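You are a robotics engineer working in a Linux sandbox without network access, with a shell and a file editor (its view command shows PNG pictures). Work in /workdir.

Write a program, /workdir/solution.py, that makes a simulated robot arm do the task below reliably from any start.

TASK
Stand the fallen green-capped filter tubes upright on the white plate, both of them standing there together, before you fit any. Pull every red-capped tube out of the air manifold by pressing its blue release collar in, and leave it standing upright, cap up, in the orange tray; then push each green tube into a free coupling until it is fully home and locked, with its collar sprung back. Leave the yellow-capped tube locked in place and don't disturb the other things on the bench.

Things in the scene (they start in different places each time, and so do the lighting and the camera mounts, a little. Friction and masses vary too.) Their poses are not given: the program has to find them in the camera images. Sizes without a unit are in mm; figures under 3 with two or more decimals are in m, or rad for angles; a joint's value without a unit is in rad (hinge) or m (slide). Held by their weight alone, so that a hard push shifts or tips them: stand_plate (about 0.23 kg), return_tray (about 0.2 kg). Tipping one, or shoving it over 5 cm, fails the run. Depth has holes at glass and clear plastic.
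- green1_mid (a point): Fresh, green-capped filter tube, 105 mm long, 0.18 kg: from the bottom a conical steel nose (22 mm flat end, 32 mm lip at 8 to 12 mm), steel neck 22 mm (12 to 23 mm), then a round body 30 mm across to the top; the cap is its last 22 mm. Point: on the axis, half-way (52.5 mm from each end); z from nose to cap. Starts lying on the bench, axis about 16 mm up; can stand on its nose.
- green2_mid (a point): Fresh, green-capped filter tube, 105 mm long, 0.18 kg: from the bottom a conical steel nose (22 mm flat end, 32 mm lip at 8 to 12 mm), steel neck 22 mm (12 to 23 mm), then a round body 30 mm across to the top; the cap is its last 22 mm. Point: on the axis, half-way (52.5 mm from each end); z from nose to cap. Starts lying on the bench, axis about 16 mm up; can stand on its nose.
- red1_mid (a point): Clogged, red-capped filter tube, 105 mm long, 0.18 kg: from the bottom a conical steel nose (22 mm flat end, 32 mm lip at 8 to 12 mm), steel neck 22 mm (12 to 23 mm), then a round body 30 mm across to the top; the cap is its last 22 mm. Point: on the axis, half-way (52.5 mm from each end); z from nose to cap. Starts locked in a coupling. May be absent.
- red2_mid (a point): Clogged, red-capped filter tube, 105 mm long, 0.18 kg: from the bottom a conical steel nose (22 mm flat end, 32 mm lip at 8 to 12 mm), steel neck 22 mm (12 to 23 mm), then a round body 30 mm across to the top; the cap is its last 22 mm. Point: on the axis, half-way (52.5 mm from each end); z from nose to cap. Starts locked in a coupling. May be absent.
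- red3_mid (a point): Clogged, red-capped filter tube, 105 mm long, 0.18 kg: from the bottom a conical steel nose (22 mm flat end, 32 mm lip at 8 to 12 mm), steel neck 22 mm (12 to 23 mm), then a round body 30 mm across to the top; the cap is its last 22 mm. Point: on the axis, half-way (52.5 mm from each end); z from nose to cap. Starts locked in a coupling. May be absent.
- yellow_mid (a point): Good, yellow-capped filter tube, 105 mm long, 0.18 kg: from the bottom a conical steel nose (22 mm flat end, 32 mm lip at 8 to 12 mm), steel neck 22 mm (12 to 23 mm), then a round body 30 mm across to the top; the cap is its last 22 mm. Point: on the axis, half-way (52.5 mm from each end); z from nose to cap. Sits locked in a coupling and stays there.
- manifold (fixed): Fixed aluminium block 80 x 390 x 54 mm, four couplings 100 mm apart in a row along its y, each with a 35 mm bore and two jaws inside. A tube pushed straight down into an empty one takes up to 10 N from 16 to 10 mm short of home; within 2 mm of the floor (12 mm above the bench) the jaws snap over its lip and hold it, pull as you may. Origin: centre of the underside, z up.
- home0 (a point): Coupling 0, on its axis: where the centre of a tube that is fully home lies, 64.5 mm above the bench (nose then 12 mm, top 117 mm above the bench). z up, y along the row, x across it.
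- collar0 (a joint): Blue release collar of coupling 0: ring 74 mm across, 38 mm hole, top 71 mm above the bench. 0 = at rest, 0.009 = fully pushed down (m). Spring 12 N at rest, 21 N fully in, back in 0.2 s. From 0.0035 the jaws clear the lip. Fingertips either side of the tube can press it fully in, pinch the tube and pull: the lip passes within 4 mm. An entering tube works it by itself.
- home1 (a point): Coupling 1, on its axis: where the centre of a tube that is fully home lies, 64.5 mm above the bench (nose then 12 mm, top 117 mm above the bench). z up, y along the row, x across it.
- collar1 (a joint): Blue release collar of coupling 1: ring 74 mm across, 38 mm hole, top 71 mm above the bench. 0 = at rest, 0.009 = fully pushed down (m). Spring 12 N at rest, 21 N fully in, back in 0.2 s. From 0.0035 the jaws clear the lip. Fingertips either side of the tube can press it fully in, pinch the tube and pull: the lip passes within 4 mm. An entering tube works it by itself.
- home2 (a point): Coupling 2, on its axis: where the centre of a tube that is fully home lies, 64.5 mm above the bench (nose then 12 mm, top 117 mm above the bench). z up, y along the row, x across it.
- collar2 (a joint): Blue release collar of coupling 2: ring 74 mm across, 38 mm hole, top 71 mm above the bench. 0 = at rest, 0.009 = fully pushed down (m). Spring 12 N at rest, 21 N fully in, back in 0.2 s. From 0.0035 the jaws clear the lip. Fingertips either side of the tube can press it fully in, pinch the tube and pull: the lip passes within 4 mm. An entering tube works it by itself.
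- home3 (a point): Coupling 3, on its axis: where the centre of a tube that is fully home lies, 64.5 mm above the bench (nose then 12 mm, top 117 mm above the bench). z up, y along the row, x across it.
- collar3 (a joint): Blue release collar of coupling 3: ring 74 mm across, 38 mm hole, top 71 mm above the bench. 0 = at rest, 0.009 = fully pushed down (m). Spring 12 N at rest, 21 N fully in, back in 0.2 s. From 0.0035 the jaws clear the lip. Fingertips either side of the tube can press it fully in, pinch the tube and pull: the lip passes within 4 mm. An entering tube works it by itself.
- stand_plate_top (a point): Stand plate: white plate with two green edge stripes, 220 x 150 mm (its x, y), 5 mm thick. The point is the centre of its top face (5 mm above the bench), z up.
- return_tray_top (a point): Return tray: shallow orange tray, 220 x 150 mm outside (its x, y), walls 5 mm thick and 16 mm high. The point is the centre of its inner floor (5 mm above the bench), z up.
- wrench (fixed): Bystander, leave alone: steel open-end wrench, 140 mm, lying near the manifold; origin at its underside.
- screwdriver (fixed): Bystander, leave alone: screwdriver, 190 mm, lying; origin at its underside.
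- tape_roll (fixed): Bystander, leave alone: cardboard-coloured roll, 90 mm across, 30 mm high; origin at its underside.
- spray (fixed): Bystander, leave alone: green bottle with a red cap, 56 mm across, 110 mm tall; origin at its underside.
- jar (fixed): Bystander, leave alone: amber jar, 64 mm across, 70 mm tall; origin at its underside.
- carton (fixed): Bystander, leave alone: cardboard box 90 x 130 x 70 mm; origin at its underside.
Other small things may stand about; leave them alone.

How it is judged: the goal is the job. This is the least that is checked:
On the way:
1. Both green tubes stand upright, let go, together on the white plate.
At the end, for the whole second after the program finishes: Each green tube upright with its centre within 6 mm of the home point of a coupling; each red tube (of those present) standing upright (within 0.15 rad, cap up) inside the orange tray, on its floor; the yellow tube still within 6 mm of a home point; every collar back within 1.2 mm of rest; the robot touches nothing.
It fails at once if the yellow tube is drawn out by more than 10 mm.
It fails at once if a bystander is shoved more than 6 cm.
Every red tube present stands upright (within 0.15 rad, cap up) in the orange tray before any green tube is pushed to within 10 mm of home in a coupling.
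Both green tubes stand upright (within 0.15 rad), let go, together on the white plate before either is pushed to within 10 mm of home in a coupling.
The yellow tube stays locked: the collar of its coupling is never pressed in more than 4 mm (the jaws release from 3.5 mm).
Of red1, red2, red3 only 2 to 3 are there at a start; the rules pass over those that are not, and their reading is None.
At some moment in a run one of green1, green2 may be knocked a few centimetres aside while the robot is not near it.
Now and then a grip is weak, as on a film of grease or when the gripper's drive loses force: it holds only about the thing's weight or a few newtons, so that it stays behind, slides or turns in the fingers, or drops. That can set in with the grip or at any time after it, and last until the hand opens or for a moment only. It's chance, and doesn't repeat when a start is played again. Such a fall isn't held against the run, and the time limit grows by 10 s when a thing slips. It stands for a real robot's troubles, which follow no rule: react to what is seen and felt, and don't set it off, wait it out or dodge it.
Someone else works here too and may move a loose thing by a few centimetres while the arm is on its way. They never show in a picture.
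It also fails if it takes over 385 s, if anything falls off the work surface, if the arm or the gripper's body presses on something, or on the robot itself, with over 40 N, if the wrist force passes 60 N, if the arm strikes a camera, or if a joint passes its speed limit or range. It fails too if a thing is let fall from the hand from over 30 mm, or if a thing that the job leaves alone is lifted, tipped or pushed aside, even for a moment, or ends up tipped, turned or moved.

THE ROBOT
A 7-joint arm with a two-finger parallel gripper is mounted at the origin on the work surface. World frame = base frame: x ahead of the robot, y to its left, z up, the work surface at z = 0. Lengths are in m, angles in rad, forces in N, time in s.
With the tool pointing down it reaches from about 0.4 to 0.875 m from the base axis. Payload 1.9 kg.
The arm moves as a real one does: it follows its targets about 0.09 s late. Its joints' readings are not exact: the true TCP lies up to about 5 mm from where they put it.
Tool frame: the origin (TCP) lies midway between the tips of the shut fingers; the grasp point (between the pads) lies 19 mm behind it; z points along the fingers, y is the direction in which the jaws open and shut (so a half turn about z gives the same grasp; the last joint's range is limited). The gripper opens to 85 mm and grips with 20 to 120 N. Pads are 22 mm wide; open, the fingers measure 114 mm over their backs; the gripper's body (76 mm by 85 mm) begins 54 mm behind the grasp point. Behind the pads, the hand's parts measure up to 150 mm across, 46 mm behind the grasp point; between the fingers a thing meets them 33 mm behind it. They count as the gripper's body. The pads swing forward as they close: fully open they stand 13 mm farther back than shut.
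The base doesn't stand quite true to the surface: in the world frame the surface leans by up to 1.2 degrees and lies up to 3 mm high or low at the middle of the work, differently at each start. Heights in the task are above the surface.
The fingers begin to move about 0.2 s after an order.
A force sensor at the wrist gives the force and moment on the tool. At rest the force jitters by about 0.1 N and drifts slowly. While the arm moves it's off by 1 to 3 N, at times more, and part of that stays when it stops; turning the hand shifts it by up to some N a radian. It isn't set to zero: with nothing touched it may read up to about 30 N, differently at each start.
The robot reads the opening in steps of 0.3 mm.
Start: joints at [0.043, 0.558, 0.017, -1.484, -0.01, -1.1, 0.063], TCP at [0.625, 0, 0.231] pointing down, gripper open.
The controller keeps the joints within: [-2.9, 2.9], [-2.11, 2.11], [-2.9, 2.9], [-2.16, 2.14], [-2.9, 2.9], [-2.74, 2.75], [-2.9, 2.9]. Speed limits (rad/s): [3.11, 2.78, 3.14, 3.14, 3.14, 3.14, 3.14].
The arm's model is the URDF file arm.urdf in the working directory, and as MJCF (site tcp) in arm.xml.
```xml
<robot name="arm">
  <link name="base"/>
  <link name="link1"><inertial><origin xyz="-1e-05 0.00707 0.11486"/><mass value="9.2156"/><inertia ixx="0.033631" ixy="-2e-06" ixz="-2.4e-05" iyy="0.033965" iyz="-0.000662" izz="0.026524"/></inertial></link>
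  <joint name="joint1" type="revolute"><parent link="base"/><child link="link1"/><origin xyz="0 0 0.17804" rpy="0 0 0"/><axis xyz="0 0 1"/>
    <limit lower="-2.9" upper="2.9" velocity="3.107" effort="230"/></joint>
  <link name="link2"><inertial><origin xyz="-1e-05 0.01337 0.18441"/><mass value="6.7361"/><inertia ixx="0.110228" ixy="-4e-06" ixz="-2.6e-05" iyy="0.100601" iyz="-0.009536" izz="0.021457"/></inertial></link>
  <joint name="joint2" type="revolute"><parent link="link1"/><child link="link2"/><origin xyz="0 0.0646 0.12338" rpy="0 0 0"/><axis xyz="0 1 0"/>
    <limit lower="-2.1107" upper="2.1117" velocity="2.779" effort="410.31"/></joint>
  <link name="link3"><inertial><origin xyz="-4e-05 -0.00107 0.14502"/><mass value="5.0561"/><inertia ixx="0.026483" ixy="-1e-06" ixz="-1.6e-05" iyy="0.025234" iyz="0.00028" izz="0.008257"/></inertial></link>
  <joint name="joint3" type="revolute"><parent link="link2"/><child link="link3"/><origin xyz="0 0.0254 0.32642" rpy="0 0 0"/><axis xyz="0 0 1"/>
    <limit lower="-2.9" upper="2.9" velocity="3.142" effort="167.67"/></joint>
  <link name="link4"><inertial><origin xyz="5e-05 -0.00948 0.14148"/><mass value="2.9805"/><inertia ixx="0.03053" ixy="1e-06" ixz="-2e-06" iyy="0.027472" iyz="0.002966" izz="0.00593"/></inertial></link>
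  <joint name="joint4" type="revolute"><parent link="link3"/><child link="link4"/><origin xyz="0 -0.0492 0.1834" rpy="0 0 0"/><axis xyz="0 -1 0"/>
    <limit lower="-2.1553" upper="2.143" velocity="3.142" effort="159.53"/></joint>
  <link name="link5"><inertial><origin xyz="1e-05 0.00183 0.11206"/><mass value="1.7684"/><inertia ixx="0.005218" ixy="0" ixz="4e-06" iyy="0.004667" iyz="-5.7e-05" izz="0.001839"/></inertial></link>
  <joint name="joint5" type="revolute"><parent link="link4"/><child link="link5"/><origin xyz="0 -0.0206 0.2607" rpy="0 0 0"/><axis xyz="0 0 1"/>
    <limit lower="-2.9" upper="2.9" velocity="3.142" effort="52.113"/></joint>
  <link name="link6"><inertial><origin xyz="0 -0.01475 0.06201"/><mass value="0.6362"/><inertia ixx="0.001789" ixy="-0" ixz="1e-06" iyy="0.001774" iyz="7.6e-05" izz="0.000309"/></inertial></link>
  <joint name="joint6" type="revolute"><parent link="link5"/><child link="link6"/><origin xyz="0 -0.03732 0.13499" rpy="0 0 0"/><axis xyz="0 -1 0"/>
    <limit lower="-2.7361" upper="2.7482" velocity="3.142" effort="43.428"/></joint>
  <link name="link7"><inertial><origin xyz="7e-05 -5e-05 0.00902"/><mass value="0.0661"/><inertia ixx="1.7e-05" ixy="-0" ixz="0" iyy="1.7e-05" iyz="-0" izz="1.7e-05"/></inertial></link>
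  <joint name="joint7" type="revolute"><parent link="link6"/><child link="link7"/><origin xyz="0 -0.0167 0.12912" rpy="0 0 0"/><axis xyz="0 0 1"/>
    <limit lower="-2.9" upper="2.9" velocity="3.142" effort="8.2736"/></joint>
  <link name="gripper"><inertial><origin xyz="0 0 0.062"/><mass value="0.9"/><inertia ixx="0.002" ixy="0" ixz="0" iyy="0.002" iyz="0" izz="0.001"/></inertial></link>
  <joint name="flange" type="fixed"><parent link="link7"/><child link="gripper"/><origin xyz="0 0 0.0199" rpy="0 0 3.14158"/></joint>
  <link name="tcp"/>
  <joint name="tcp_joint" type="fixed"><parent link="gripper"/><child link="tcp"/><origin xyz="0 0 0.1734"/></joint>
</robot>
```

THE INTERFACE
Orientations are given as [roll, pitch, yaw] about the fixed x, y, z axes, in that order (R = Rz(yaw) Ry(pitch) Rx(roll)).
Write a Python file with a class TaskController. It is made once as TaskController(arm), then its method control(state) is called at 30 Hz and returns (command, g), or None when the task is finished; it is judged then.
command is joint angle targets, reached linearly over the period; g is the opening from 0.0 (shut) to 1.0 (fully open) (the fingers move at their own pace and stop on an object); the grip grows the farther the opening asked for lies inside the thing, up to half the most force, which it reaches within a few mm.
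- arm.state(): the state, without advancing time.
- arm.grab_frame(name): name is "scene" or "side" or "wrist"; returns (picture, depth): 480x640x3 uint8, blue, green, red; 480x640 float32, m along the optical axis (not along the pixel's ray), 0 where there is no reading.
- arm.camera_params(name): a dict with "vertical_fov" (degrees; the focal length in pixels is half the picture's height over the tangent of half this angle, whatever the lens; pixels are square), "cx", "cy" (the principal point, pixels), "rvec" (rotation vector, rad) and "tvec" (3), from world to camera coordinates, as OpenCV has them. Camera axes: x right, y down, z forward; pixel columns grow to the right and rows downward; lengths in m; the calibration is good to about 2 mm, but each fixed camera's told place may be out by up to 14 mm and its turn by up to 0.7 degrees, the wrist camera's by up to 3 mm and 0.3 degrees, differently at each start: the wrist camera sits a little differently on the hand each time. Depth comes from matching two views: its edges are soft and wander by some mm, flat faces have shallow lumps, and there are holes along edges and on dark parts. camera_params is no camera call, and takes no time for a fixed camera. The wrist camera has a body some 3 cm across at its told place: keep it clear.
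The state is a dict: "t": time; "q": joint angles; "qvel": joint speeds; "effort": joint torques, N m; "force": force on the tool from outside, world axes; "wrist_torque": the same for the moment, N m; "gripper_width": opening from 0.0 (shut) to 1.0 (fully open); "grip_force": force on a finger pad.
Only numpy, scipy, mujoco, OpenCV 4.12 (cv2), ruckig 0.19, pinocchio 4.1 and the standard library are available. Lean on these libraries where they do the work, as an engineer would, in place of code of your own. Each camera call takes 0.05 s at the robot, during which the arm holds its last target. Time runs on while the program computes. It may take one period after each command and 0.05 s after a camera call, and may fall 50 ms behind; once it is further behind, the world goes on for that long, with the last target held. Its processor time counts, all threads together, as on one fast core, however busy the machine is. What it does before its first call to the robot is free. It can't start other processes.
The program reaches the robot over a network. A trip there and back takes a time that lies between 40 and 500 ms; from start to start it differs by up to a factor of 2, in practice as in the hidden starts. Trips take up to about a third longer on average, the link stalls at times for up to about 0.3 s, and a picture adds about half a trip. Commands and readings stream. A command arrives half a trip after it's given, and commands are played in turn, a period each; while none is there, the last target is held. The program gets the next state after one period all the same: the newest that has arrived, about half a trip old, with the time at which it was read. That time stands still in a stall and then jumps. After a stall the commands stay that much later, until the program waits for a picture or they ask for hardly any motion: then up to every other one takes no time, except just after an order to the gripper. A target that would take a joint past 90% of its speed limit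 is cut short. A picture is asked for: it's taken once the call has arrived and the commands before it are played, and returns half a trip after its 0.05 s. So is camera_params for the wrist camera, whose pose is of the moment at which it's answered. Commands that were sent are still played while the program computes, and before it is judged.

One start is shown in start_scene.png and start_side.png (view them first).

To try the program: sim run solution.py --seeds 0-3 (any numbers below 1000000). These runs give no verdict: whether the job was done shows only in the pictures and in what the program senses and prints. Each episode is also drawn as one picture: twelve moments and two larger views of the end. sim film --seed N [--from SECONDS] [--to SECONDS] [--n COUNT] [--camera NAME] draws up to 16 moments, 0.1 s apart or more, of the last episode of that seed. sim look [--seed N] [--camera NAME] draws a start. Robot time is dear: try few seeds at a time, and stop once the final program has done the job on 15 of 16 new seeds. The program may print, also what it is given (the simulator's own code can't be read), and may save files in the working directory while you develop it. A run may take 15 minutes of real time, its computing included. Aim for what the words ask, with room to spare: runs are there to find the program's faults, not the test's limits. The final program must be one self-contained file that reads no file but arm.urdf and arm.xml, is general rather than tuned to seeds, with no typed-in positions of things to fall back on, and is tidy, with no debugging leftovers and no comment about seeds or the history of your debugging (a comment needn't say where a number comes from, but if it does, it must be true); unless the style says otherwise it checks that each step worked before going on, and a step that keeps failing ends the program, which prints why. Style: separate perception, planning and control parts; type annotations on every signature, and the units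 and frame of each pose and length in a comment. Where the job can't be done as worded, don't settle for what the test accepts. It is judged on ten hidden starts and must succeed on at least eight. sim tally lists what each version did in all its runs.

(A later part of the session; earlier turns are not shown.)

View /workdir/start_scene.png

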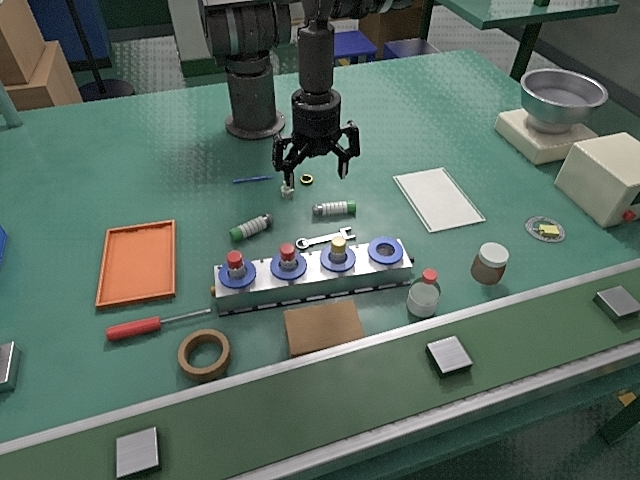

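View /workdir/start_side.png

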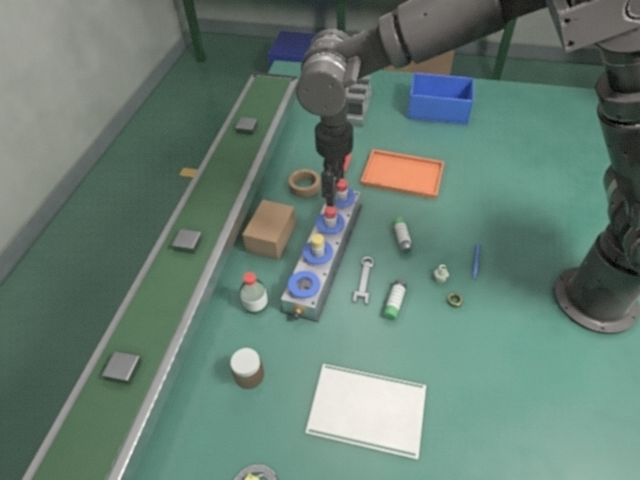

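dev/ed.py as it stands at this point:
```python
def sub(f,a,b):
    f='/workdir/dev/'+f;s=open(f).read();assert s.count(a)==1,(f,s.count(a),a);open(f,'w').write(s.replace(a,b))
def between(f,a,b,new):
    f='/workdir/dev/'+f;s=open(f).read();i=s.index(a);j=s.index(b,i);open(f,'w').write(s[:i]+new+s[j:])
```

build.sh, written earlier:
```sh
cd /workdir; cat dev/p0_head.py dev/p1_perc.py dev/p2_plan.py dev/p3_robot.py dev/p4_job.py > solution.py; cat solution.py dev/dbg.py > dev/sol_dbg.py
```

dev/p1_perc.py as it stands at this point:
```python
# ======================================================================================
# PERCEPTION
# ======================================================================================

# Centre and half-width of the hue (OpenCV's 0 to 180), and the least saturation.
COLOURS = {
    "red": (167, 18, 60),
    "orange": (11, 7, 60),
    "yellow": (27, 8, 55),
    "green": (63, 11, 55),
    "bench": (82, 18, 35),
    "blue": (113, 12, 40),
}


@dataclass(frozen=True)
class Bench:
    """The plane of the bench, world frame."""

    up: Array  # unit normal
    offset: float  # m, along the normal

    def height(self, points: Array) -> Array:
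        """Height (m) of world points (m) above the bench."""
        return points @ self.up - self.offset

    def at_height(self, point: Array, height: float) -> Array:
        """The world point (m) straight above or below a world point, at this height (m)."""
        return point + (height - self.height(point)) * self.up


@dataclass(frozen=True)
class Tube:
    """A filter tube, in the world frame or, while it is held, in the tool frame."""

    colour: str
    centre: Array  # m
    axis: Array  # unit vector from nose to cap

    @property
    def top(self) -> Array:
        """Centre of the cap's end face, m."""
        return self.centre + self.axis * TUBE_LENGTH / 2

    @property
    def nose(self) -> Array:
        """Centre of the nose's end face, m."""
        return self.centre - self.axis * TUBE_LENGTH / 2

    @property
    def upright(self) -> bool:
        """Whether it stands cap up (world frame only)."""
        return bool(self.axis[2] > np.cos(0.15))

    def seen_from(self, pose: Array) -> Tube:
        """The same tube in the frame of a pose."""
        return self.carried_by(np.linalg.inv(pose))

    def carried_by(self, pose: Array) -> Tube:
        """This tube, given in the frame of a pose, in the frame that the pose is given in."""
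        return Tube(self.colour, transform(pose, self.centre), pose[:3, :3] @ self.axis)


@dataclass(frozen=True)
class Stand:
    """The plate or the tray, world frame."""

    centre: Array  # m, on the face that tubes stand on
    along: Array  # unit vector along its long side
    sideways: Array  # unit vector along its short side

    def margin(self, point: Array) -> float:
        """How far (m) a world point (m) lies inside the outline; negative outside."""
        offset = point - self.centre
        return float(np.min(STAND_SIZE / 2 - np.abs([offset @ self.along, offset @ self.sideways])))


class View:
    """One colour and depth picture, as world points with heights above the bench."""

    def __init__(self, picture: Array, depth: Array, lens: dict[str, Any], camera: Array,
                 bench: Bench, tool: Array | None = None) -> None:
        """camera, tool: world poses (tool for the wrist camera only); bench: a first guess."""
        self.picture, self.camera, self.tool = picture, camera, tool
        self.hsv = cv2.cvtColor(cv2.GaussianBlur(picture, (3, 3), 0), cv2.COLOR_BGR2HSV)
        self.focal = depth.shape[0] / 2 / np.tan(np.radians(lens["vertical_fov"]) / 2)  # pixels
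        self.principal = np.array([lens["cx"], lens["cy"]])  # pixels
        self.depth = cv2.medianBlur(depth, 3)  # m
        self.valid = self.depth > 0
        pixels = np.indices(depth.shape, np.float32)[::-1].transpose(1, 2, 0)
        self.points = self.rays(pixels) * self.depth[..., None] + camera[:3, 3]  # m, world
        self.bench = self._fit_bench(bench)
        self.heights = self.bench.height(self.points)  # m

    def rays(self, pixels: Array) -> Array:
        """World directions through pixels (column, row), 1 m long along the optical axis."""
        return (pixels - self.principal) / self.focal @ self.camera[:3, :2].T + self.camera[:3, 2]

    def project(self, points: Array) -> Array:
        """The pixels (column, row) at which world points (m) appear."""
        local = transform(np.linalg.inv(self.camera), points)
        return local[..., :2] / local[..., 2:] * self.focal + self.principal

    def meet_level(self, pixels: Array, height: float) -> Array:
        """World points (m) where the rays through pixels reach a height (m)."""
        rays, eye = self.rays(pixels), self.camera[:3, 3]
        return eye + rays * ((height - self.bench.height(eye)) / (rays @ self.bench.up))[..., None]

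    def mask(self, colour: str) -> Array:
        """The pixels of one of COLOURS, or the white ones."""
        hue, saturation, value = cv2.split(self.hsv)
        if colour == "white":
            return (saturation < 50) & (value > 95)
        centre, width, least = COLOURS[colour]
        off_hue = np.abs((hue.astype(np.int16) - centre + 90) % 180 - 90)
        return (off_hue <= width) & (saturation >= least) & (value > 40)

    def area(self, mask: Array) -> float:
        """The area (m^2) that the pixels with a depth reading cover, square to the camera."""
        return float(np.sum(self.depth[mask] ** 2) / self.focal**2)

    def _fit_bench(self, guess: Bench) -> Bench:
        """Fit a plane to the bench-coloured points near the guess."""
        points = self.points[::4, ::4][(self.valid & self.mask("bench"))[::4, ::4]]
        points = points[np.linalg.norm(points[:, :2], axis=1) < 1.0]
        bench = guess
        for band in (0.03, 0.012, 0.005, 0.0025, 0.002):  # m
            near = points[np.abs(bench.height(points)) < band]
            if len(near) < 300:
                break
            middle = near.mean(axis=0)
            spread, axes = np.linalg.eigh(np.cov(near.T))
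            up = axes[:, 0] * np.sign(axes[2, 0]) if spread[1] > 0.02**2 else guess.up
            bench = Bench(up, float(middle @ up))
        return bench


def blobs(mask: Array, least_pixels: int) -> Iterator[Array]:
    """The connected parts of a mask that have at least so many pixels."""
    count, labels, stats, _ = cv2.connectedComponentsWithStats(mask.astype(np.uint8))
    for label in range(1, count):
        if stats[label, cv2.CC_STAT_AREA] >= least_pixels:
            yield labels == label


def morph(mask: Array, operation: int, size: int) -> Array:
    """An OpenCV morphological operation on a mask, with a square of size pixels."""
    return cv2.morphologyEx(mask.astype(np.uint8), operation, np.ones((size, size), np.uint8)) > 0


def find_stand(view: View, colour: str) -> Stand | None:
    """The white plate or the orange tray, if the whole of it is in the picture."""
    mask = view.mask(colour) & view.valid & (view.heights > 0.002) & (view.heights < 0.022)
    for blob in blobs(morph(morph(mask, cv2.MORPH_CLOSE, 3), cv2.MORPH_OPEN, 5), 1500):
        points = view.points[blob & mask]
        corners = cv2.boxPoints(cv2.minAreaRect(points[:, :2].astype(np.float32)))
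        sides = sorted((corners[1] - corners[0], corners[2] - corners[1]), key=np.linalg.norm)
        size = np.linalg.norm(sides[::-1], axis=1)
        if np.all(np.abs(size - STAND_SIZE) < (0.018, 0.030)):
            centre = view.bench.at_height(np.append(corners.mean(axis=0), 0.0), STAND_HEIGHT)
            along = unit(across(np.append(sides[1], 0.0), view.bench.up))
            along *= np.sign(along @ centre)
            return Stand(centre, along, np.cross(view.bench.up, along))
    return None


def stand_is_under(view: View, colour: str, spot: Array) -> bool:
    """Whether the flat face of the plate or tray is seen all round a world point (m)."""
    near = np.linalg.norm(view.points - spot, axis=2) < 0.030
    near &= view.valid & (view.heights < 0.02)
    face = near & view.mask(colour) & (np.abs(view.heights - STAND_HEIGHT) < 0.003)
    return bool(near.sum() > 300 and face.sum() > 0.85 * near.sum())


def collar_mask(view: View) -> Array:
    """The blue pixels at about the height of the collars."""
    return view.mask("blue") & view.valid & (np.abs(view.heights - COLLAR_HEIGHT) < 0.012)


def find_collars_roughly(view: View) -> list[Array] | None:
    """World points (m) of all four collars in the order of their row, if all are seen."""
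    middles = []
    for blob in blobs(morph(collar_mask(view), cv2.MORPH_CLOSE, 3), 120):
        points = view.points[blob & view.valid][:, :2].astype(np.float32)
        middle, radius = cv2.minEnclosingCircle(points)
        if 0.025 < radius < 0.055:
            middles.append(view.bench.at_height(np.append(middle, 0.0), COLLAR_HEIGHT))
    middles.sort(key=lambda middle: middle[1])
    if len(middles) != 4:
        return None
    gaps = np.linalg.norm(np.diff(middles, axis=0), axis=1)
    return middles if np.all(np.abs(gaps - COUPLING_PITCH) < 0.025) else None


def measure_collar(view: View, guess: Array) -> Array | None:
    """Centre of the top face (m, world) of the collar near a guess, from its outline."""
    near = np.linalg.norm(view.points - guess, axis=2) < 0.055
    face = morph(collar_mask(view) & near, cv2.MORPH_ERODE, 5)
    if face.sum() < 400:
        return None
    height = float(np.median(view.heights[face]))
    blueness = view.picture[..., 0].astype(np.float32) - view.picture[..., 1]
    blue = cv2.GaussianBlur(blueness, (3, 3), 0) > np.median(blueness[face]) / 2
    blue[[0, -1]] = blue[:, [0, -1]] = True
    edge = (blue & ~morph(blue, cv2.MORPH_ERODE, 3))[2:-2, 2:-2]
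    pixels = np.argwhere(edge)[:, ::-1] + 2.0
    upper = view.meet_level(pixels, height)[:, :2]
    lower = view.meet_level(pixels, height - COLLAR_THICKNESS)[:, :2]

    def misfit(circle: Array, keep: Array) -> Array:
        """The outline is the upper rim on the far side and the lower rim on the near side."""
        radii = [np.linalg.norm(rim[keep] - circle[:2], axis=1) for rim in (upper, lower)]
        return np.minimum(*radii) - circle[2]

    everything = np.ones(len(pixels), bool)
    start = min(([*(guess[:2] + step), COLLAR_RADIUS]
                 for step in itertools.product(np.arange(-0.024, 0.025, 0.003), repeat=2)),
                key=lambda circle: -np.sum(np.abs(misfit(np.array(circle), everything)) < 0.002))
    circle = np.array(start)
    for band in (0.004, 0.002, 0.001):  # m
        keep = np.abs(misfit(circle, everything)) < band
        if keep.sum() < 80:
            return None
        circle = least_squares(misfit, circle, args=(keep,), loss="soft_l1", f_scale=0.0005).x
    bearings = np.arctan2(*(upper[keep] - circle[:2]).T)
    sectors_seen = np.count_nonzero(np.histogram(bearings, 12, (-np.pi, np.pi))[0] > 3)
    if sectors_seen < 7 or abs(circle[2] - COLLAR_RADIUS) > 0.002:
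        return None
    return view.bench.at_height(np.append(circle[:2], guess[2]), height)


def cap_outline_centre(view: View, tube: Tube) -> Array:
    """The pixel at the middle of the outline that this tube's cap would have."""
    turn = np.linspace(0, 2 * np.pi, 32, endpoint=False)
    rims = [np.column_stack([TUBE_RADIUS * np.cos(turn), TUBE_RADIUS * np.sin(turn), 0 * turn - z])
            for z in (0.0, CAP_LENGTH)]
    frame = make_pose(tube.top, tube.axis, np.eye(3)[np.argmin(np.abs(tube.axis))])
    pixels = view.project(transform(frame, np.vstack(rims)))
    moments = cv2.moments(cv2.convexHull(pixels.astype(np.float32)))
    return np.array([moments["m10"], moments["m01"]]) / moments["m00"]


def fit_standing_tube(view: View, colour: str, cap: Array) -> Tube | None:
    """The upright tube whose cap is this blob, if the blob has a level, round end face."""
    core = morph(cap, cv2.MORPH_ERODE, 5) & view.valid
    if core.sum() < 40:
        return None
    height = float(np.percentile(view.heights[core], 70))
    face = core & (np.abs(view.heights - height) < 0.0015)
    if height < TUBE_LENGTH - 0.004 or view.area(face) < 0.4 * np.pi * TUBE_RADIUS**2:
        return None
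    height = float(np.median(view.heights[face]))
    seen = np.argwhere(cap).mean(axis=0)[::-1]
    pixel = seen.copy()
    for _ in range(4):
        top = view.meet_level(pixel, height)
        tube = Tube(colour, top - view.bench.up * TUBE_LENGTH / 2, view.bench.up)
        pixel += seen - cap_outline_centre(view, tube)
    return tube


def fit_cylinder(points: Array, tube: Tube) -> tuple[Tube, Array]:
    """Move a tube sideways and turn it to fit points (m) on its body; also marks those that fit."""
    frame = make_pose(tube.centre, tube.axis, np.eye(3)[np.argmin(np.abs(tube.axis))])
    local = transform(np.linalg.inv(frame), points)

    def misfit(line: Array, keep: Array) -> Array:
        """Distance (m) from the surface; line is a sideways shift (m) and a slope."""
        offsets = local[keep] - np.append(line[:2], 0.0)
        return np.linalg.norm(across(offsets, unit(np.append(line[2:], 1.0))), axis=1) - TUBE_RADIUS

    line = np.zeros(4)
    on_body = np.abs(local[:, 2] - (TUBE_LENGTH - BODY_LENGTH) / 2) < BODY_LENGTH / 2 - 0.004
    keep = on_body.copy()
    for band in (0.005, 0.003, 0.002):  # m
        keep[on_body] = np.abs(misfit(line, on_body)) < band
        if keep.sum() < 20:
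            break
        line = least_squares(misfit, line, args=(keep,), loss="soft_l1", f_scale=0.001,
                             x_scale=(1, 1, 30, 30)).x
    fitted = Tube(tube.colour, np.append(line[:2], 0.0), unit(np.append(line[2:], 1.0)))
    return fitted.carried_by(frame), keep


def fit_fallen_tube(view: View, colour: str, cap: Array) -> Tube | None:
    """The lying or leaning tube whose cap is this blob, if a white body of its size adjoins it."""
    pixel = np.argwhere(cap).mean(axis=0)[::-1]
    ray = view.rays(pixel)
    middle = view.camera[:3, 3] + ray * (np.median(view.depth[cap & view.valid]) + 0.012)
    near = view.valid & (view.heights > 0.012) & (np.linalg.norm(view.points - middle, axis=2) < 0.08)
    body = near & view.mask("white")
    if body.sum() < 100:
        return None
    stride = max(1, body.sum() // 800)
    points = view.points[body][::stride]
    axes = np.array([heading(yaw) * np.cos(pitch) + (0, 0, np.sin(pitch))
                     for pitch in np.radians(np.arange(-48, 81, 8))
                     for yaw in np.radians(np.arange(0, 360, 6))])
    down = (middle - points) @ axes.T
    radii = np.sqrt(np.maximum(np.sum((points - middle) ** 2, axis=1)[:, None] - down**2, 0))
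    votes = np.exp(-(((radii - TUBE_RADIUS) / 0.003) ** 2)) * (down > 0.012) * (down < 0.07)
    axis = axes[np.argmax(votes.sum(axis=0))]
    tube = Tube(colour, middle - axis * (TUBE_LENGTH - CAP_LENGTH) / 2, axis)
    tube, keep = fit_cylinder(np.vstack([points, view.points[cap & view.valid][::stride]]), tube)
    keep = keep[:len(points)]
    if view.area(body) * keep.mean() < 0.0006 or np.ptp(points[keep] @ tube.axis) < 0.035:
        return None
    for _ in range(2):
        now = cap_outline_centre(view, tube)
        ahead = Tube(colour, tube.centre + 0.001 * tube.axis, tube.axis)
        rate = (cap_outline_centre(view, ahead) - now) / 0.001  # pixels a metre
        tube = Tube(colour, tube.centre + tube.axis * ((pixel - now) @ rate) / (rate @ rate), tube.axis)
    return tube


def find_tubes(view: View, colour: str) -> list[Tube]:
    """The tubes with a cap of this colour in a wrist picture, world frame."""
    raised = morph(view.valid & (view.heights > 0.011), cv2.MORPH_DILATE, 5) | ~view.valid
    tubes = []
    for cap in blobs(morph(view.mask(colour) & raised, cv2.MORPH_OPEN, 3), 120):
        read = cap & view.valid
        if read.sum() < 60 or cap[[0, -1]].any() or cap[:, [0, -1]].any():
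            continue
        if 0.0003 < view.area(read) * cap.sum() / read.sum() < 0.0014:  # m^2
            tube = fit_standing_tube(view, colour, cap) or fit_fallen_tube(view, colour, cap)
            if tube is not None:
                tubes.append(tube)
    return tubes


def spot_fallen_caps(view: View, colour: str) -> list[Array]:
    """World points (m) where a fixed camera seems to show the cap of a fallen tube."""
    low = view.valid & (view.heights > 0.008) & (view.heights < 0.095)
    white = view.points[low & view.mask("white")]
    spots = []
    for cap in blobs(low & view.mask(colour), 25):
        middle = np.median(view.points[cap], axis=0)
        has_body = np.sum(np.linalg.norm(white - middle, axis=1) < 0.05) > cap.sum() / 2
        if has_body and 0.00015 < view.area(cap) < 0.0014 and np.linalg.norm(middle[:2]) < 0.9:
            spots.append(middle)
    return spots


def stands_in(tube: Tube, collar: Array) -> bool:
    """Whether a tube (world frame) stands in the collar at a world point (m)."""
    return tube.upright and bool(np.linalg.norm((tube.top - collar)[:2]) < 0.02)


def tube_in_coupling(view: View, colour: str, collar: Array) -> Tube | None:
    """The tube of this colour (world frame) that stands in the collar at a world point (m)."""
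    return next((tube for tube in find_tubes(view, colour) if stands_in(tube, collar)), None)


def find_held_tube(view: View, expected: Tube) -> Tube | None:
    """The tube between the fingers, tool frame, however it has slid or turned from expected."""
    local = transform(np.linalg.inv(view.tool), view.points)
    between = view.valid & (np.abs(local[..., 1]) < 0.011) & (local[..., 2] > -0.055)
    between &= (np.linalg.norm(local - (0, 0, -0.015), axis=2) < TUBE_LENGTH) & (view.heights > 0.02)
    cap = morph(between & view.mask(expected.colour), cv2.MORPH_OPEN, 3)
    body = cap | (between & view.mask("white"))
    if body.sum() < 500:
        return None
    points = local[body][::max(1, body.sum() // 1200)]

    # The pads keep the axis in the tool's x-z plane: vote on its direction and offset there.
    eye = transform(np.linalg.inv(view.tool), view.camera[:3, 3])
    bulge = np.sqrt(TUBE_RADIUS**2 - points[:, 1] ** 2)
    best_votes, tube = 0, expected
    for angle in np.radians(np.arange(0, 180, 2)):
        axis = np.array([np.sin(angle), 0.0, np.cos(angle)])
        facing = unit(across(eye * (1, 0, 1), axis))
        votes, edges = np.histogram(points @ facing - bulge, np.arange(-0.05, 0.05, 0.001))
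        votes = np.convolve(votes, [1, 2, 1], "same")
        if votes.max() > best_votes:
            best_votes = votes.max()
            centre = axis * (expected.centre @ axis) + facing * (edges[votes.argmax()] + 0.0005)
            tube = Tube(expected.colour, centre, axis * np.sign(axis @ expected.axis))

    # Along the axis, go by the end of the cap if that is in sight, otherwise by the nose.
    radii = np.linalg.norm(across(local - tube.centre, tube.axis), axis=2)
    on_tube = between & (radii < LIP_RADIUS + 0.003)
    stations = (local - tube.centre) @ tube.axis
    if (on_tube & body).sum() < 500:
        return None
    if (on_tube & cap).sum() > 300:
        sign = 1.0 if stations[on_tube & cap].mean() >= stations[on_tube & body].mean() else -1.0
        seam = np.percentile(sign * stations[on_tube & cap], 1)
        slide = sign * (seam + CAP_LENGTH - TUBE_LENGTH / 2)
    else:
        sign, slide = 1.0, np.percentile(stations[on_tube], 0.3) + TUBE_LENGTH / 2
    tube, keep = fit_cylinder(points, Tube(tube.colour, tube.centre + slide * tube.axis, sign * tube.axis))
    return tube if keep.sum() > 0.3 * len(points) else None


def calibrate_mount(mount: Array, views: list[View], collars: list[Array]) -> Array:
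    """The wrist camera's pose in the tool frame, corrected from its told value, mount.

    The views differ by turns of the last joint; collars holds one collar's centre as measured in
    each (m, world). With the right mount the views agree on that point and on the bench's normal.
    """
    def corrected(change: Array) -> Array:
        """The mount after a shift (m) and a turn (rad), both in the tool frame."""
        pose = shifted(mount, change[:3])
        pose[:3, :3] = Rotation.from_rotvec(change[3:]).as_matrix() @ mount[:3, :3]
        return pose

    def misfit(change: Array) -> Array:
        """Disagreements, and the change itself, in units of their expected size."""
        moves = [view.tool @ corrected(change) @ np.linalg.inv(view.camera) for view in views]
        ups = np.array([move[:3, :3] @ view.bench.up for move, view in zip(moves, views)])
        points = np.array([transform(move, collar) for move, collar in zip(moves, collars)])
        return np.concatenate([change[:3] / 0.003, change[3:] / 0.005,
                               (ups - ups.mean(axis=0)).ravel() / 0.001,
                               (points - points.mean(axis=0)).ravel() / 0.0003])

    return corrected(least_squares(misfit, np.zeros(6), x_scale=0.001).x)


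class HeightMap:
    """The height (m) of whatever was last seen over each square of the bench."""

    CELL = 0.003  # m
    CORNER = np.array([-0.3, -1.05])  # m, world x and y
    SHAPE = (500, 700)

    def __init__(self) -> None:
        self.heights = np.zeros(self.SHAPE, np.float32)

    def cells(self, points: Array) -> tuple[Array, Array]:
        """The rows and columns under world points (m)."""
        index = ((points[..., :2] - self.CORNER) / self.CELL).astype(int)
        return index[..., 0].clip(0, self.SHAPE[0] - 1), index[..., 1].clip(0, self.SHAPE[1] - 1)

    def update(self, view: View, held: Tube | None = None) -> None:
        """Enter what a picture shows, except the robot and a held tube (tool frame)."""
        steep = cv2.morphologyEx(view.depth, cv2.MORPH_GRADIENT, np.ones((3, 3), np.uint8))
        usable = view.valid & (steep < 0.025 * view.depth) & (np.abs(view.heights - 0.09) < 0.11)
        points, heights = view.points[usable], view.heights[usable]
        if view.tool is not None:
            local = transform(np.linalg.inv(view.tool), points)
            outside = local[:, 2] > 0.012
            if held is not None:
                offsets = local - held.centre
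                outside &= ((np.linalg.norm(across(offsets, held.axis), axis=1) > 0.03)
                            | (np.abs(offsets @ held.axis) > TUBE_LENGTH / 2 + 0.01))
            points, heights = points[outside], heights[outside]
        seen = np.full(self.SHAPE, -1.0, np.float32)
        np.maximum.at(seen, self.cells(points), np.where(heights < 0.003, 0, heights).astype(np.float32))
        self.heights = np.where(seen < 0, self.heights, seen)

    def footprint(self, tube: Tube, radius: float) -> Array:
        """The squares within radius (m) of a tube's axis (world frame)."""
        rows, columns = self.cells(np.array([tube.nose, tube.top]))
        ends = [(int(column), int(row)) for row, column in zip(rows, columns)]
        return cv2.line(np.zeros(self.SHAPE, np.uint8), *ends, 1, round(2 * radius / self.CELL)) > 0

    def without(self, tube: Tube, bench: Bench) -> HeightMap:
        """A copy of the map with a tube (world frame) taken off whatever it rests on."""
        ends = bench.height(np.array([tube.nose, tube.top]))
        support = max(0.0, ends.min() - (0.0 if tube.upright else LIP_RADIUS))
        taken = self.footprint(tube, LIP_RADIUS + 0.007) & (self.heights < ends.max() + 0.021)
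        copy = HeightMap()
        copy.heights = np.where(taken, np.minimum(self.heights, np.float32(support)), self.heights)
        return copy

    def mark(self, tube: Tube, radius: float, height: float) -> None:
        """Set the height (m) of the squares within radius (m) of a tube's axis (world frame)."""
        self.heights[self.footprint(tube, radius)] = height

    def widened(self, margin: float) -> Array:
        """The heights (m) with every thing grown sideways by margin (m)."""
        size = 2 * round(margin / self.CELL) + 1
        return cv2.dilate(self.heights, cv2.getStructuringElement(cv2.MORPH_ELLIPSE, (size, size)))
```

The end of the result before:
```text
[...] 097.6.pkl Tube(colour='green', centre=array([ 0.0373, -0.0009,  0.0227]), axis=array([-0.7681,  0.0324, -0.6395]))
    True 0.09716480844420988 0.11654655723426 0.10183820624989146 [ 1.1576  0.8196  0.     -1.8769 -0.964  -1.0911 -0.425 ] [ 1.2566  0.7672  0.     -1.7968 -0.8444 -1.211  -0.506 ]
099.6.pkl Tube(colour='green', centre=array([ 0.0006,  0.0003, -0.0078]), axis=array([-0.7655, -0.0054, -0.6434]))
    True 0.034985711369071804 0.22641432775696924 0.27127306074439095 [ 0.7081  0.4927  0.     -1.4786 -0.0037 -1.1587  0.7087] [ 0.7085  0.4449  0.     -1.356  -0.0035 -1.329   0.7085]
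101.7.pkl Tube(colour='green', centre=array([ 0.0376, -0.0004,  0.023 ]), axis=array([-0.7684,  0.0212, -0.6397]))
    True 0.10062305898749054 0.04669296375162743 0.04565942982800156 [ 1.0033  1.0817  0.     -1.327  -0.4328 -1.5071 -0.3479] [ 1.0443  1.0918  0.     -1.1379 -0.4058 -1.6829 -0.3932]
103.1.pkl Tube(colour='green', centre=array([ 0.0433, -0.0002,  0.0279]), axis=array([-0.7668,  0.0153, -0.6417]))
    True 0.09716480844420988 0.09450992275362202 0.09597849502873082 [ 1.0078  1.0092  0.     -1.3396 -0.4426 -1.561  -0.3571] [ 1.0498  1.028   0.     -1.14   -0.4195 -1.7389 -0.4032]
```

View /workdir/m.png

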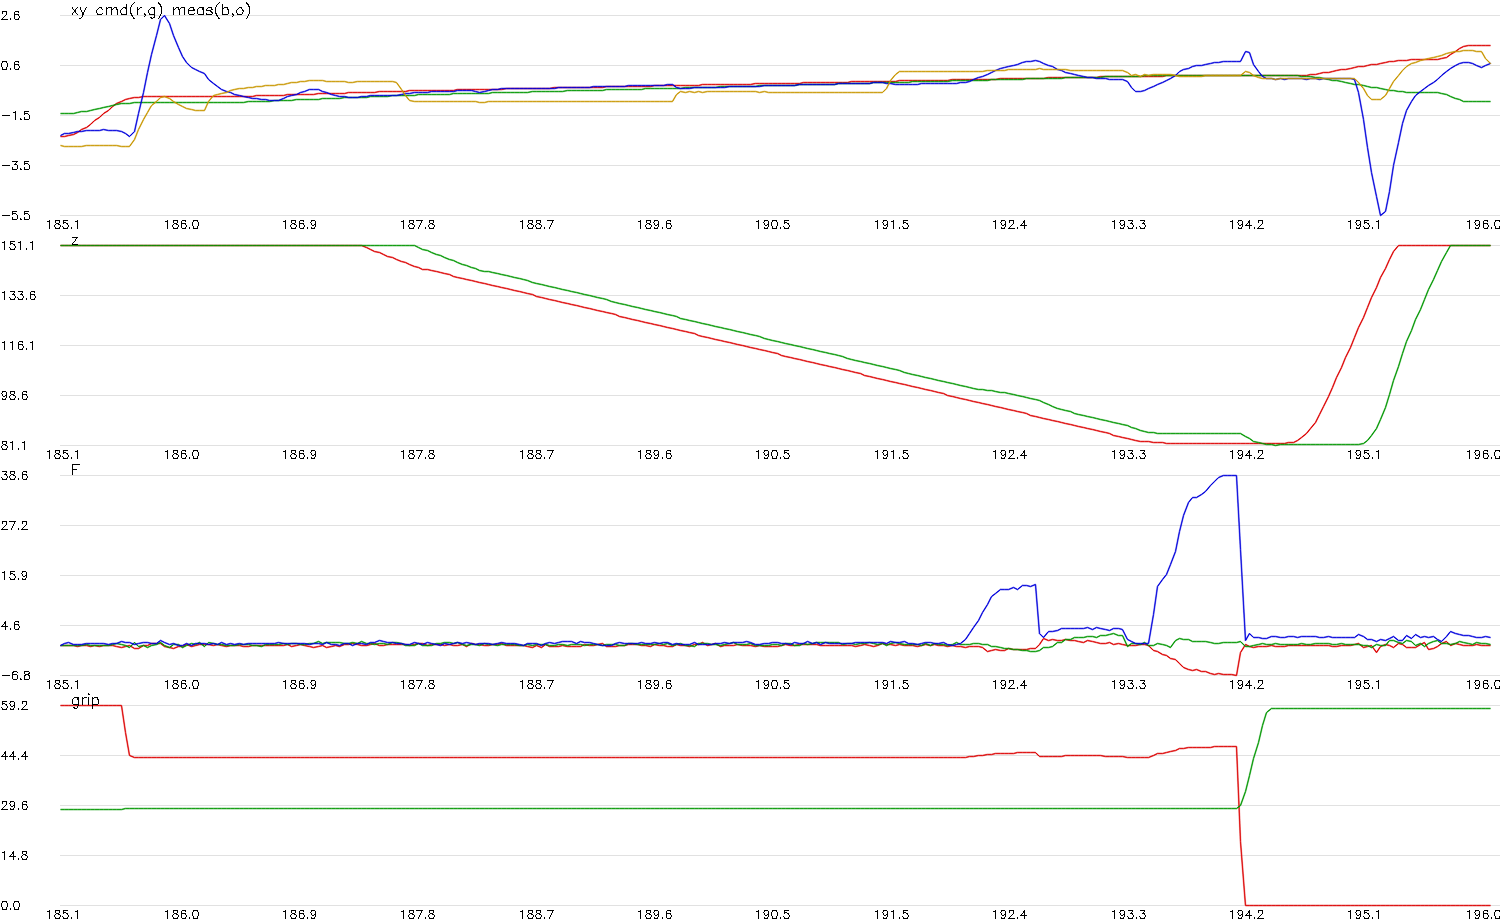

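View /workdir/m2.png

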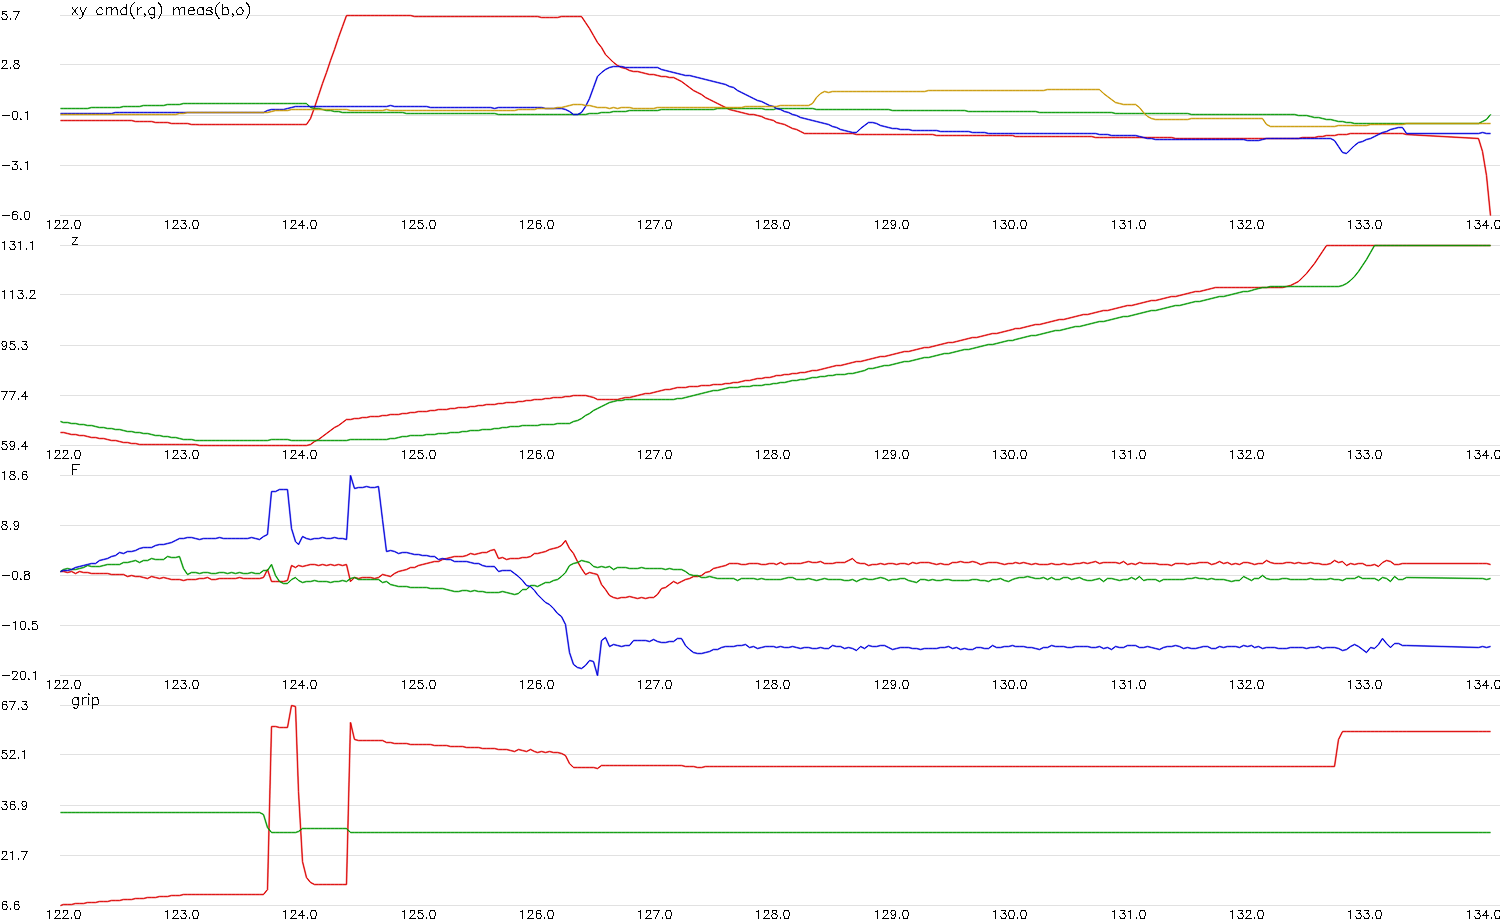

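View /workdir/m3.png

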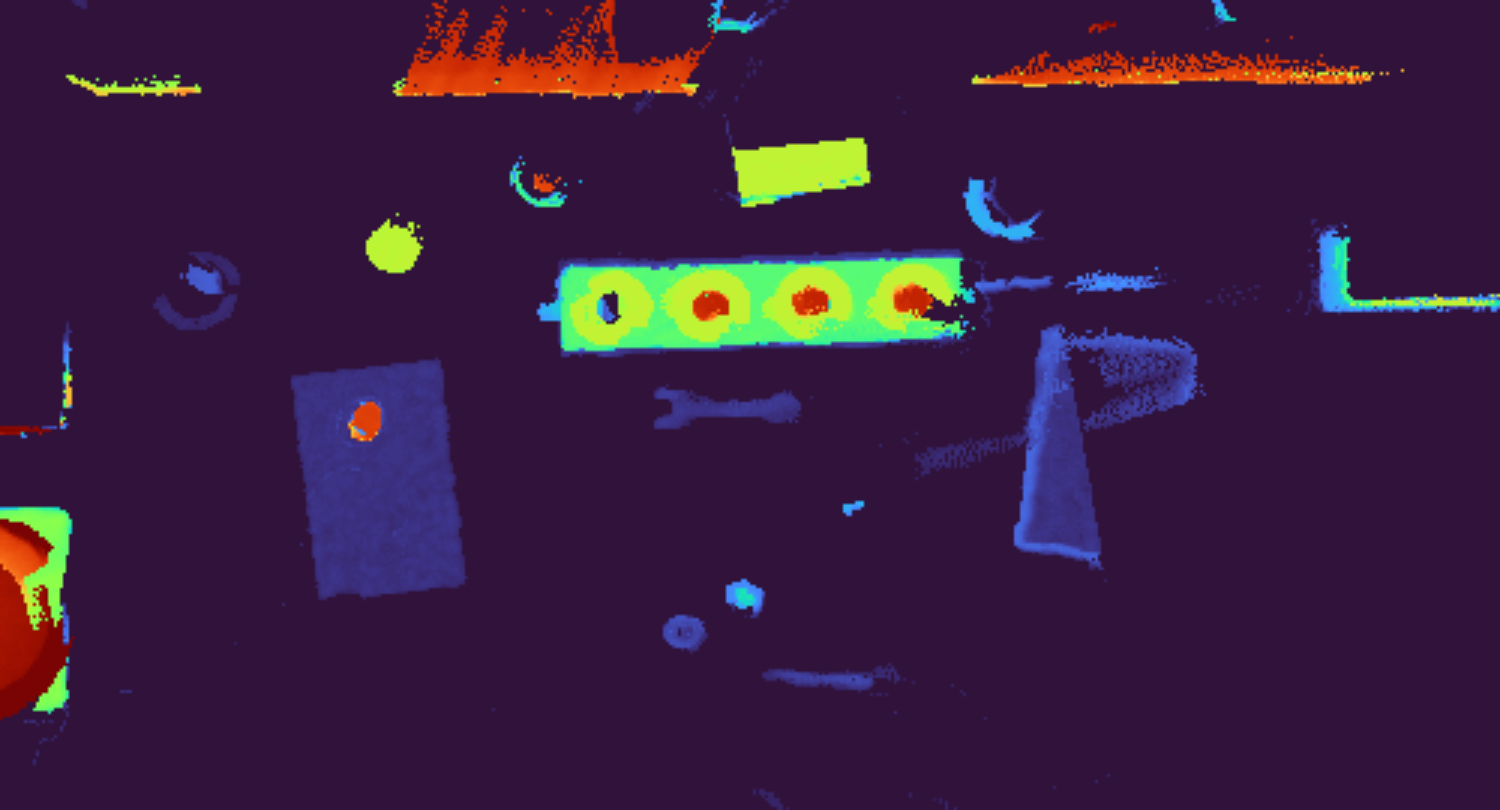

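```bash
cd /workdir; python3 -c "
from dev.tools import *
for d in sorted(glob.glob('data/r22*')):
  exp=None
  for f in views(d):
    v=load(f)
    if not v.r['held']:exp=None;continue
    if exp is None:exp=Tube(**v.r['held'])
    local=transform(np.linalg.inv(v.tool),v.points)
    b=v.valid&(abs(local[...,1])<.011)&(local[...,2]>-.055)&(np.linalg.norm(local-(0,0,-.015),axis=2)<.105)&(v.heights>.02)
    t,_=fit_cylinder(local[b][::30],exp)
    r=np.linalg.norm(across(local-t.centre,t.axis),axis=2);s=(local-exp.nose)@exp.axis*1e3
    on=b&(r<.019)&(r>.008);eye=transform(np.linalg.inv(v.tool),v.camera[:3,3])
    h=find_held_tube(v,exp)
    cap=on&(s>86)&(s<100);body=on&(s>30)&(s<78)
    print(f[-9:],exp.colour,'view',np.degrees(np.arccos(unit(eye-t.nose)@t.axis)).round(),'nose',np.percentile(s[on],[.05,.3,1]).round(1),'old',((h.centre-exp.centre)@exp.axis*1e3).round(1),'capS',np.percentile(v.hsv[cap][:,1],[10,50]) if cap.sum() else '', 'bodyS',np.percentile(v.hsv[body][:,1],[50,99]))
"
```

```text
063.5.pkl red view 22.0 nose [-35.1 -27.6   1.2] old 2.1 capS [109. 141.] bodyS [ 5. 19.]
066.3.pkl red view 22.0 nose [-26.7  -7.7   5.9] old 1.6 capS [135. 149.] bodyS [38. 81.]
097.3.pkl red view 22.0 nose [-36.6 -19.6   5.8] old 2.2 capS [109. 134.] bodyS [10. 29.]
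101.0.pkl red view 22.0 nose [-26.3  -9.7   4.8] old 3.0 capS [122. 158.] bodyS [60. 95.]
118.8.pkl red view 25.0 nose [-15.8  -9.8  -3. ] old 4.0 capS [ 71.9 150. ] bodyS [ 7. 32.]
121.1.pkl red view 25.0 nose [-5.9  6.4 12.5] old 3.4 capS [ 87.3 159. ] bodyS [33. 75.]
144.1.pkl green view 62.0 nose [-15.7  -3.3  -0.3] old -2.7 capS  bodyS [5. 7.]
147.3.pkl green view 62.0 nose [-15.5  -3.6  -0.1] old -2.5 capS  bodyS [20. 93.]
030.0.pkl green view 62.0 nose [-9.2 -0.6  2.3] old 0.3 capS  bodyS [5. 7.]
033.1.pkl green view 62.0 nose [-14.8  -1.8   2.5] old 0.3 capS  bodyS [20. 96.]
052.2.pkl green view 62.0 nose [-12.6  -3.1  -0.2] old -2.6 capS  bodyS [5. 6.]
055.4.pkl green view 62.0 nose [-12.9  -3.   -0.1] old -2.2 capS  bodyS [32. 58.]
073.8.pkl green view 58.0 nose [-8.1  0.3  3.1] old 0.9 capS  bodyS [5. 9.]
076.8.pkl green view 58.0 nose [-11.7   0.3   3.4] old 1.6 capS  bodyS [ 41. 102.]
106.3.pkl red view 22.0 nose [-36.7 -18.9   6.4] old 1.7 capS [129. 142.] bodyS [ 7. 27.]
108.8.pkl red view 22.0 nose [-31.  -13.9   1.3] old 1.7 capS [132. 149.] bodyS [37.   78.83]
133.8.pkl red view 22.0 nose [-35.9  -5.3   8.1] old 1.9 capS [112. 141.] bodyS [ 6. 17.]
136.7.pkl red view 22.0 nose [-19.8  -3.6   7.8] old 2.6 capS [138. 164.] bodyS [62. 97.]
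161.7.pkl red view 22.0 nose [-35.4 -18.3   8. ] old 2.7 capS [103. 135.] bodyS [10. 28.]
165.4.pkl red view 22.0 nose [-23.2  -6.2   7.5] old 1.6 capS [136. 161.] bodyS [45.   83.15]
182.5.pkl green view 20.0 nose [-15.5  -4.8   6.1] old 2.1 capS [ 88. 114.] bodyS [10.   28.85]
184.9.pkl green view 20.0 nose [-12.2  -3.9   7.5] old 2.0 capS [ 92. 112.] bodyS [ 8. 26.]
205.0.pkl green view 20.0 nose [-16.2  -7.1   7.9] old 6.3 capS [49. 65.] bodyS [ 5. 11.]
208.2.pkl green view 20.0 nose [-12.    0.1   9.7] old 4.5 capS [74. 95.] bodyS [ 6. 17.]
028.4.pkl green view 61.0 nose [-13.8  -0.6   2.5] old 0.1 capS [105.2 123. ] bodyS [11. 16.]
031.5.pkl green view 61.0 nose [-13.5  -1.4   2.4] old 0.3 capS [128. 144.] bodyS [26. 51.]
052.0.pkl green view 70.0 nose [-4.1  2.   4. ] old 0.7 capS  bodyS [12. 17.]
054.3.pkl green view 70.0 nose [-2.4  1.8  4.1] old 0.9 capS  bodyS [25. 61.]
073.2.pkl green view 104.0 nose [-8.  -7.8 -7.4] old -7.9 capS  bodyS [11. 15.]
075.2.pkl green view 104.0 nose [-7.9 -7.7 -7.5] old -7.9 capS  bodyS [11. 15.]
093.1.pkl green view 61.0 nose [-10.5  -1.4   2.2] old -0.1 capS [103. 117.] bodyS [11. 15.]
096.2.pkl green view 61.0 nose [-8.4 -0.3  2.2] old -55.4 capS [125. 151.] bodyS [42. 85.]
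097.6.pkl green view 61.0 nose [-5.3 -0.4  2.5] old -48.1 capS [122.3 147. ] bodyS [40. 73.]
099.6.pkl green view 61.0 nose [-8.5 -0.4  2.8] old -0.3 capS [ 84. 117.] bodyS [11. 27.]
101.7.pkl green view 61.0 nose [-12.9  -1.1   2.1] old -48.5 capS [120. 127.] bodyS [26. 62.]
103.1.pkl green view 61.0 nose [-11.1  -0.6   2.3] old -55.9 capS [117. 125.] bodyS [25. 62.]
132.1.pkl red view 22.0 nose [-33.4 -31.2   6.2] old 2.9 capS [107. 146.] bodyS [ 9. 17.]
134.8.pkl red view 22.0 nose [-24.6  -8.1   7.8] old 3.0 capS [134. 152.] bodyS [32. 84.]
158.4.pkl red view 22.0 nose [-37.8 -12.9   7.3] old 3.1 capS [113. 151.] bodyS [ 9. 19.]
161.5.pkl red view 22.0 nose [-22.3 -10.3   6.4] old 2.8 capS [145. 174.] bodyS [60. 95.]
177.5.pkl green view 20.0 nose [-16.5  -4.5   8.5] old 3.4 capS [ 97. 123.] bodyS [12. 15.]
180.1.pkl green view 20.0 nose [-15.   -3.2   5.3] old -0.5 capS [102. 122.] bodyS [ 9. 13.]
199.2.pkl green view 19.0 nose [-17.7  -3.5   9.6] old 5.8 capS [55. 91.] bodyS [11. 15.]
202.2.pkl green view 19.0 nose [-9.9  2.1 10. ] old 5.0 capS [ 74. 114.] bodyS [ 8. 22.]
```

```bash
cd /workdir; python3 - <<'E'
import sys;sys.path.insert(0,'dev')
from ed import *
between('p1_perc.py','def find_held_tube(','def calibrate_mount','''def find_held_tube(view: View, expected: Tube) -> Tube | None:
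    """The tube between the fingers, tool frame, however it has slid or turned from expected.

    This goes by depth alone, because the glossy body takes on the colours around it.
    """
    local = transform(np.linalg.inv(view.tool), view.points)
    between = view.smooth & (np.abs(local[..., 1]) < 0.011) & (local[..., 2] > -0.055)
    between &= (np.linalg.norm(local - (0, 0, -0.015), axis=2) < 0.08) & (view.heights > 0.012)
    if between.sum() < 500:
        return None
    points = local[between][::max(1, between.sum() // 1200)]

    # The pads keep the axis in the tool's x-z plane: vote on its direction and offset there.
    eye = transform(np.linalg.inv(view.tool), view.camera[:3, 3])
    bulge = np.sqrt(TUBE_RADIUS**2 - points[:, 1] ** 2)
    best_votes, tube = 0, expected
    for angle in np.radians(np.arange(0, 180, 2)):
        axis = np.array([np.sin(angle), 0.0, np.cos(angle)])
        facing = unit(across(eye * (1, 0, 1), axis))
        votes, edges = np.histogram(points @ facing - bulge, np.arange(-0.045, 0.045, 0.001))
        votes = np.convolve(votes, [1, 2, 1], "same")
        if votes.max() > best_votes:
            best_votes = votes.max()
            centre = axis * (expected.centre @ axis) + facing * (edges[votes.argmax()] + 0.0005)
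            tube = Tube(expected.colour, centre, axis * np.sign(axis @ expected.axis))
    tube, keep = fit_cylinder(points, tube)
    if keep.sum() < 0.3 * len(points):
        return None

    # Follow the side that faces the camera, away from the palm, to where the outline ends.
    onward = tube.axis * np.sign(tube.axis @ (0.5, 0.0, 1.0))
    facing = unit(across(eye - tube.centre, onward))
    stations = np.arange(np.median((points[keep] - tube.centre) @ onward), 0.12, 0.0003)
    side = tube.centre + TUBE_RADIUS * facing + np.outer(stations, onward)
    columns, rows = view.project(transform(view.tool, side)).round().astype(int).T
    pixels = rows.clip(0, view.depth.shape[0] - 1), columns.clip(0, view.depth.shape[1] - 1)
    off_axis = np.linalg.norm(across(local[pixels] - tube.centre, onward), axis=1)
    beyond = view.valid[pixels] & (off_axis > LIP_RADIUS + 0.006)
    on_tube = np.flatnonzero(view.smooth[pixels] & ~np.logical_or.accumulate(beyond))
    if not beyond.any() or not on_tube.size:
        return None
    last = on_tube[-1]
    sight = side[last] - eye
    slope = (sight @ onward) / -(sight @ facing)  # along the axis for each metre towards it
    rims = ([(0.0, 0.011), (0.0, -0.011), (0.008, LIP_RADIUS)] if onward @ tube.axis < 0
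            else [(0.0, TUBE_RADIUS), (0.0, -TUBE_RADIUS)])  # m: back from the end, radius
    end = stations[last] + min(back + (TUBE_RADIUS - radius) * slope for back, radius in rims)
    return Tube(tube.colour, tube.centre + (end - TUBE_LENGTH / 2) * onward, tube.axis)


''')
sub('p1_perc.py','''        self.valid = self.depth > 0
''','''        self.valid = self.depth > 0
        steps = cv2.morphologyEx(self.depth, cv2.MORPH_GRADIENT, np.ones((3, 3), np.uint8))
        self.smooth = self.valid & (steps < 0.025 * self.depth)  # not smeared across an edge
''')
sub('p1_perc.py','''        steep = cv2.morphologyEx(view.depth, cv2.MORPH_GRADIENT, np.ones((3, 3), np.uint8))
        usable = view.valid & (steep < 0.025 * view.depth) & (np.abs(view.heights - 0.09) < 0.11)
''','''        usable = view.smooth & (np.abs(view.heights - 0.09) < 0.11)
        if view.tool is not None:  # a grazing look would wipe out the tops of things
            sights = view.points - view.camera[:3, 3]
            usable &= -sights[..., 2] > 0.6 * np.linalg.norm(sights, axis=2)
''')
sub('p1_perc.py','''        points = self.points[::4, ::4][(self.valid & self.mask("bench"))[::4, ::4]]
''','''        in_range = self.depth < (np.inf if self.tool is None else 0.55)  # m
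        points = self.points[::4, ::4][(self.valid & in_range & self.mask("bench"))[::4, ::4]]
''')
E
sh dev/build.sh; python3 -c "
from dev.tools import *
for d in sorted(glob.glob('data/r22*')):
  exp=None
  for f in views(d):
    v=load(f)
    if not v.r['held']:exp=None;continue
    if exp is None:exp=Tube(**v.r['held'])
    h=find_held_tube(v,exp)
    print(f[-9:],exp.colour,exp.axis,((h.centre-exp.centre)@exp.axis*1e3).round(1),h.centre,h.axis)
"
```

```text
063.5.pkl red [ 0. -0. -1.] -57.4 [ 0.     -0.0014  0.0548] [-0.0055  0.0218 -0.9997]
Traceback (most recent call last):
  File "<string>", line 10, in <module>
    print(f[-9:],exp.colour,exp.axis,((h.centre-exp.centre)@exp.axis*1e3).round(1),h.centre,h.axis)
                                       ^^^^^^^^
AttributeError: 'NoneType' object has no attribute 'centre'
```

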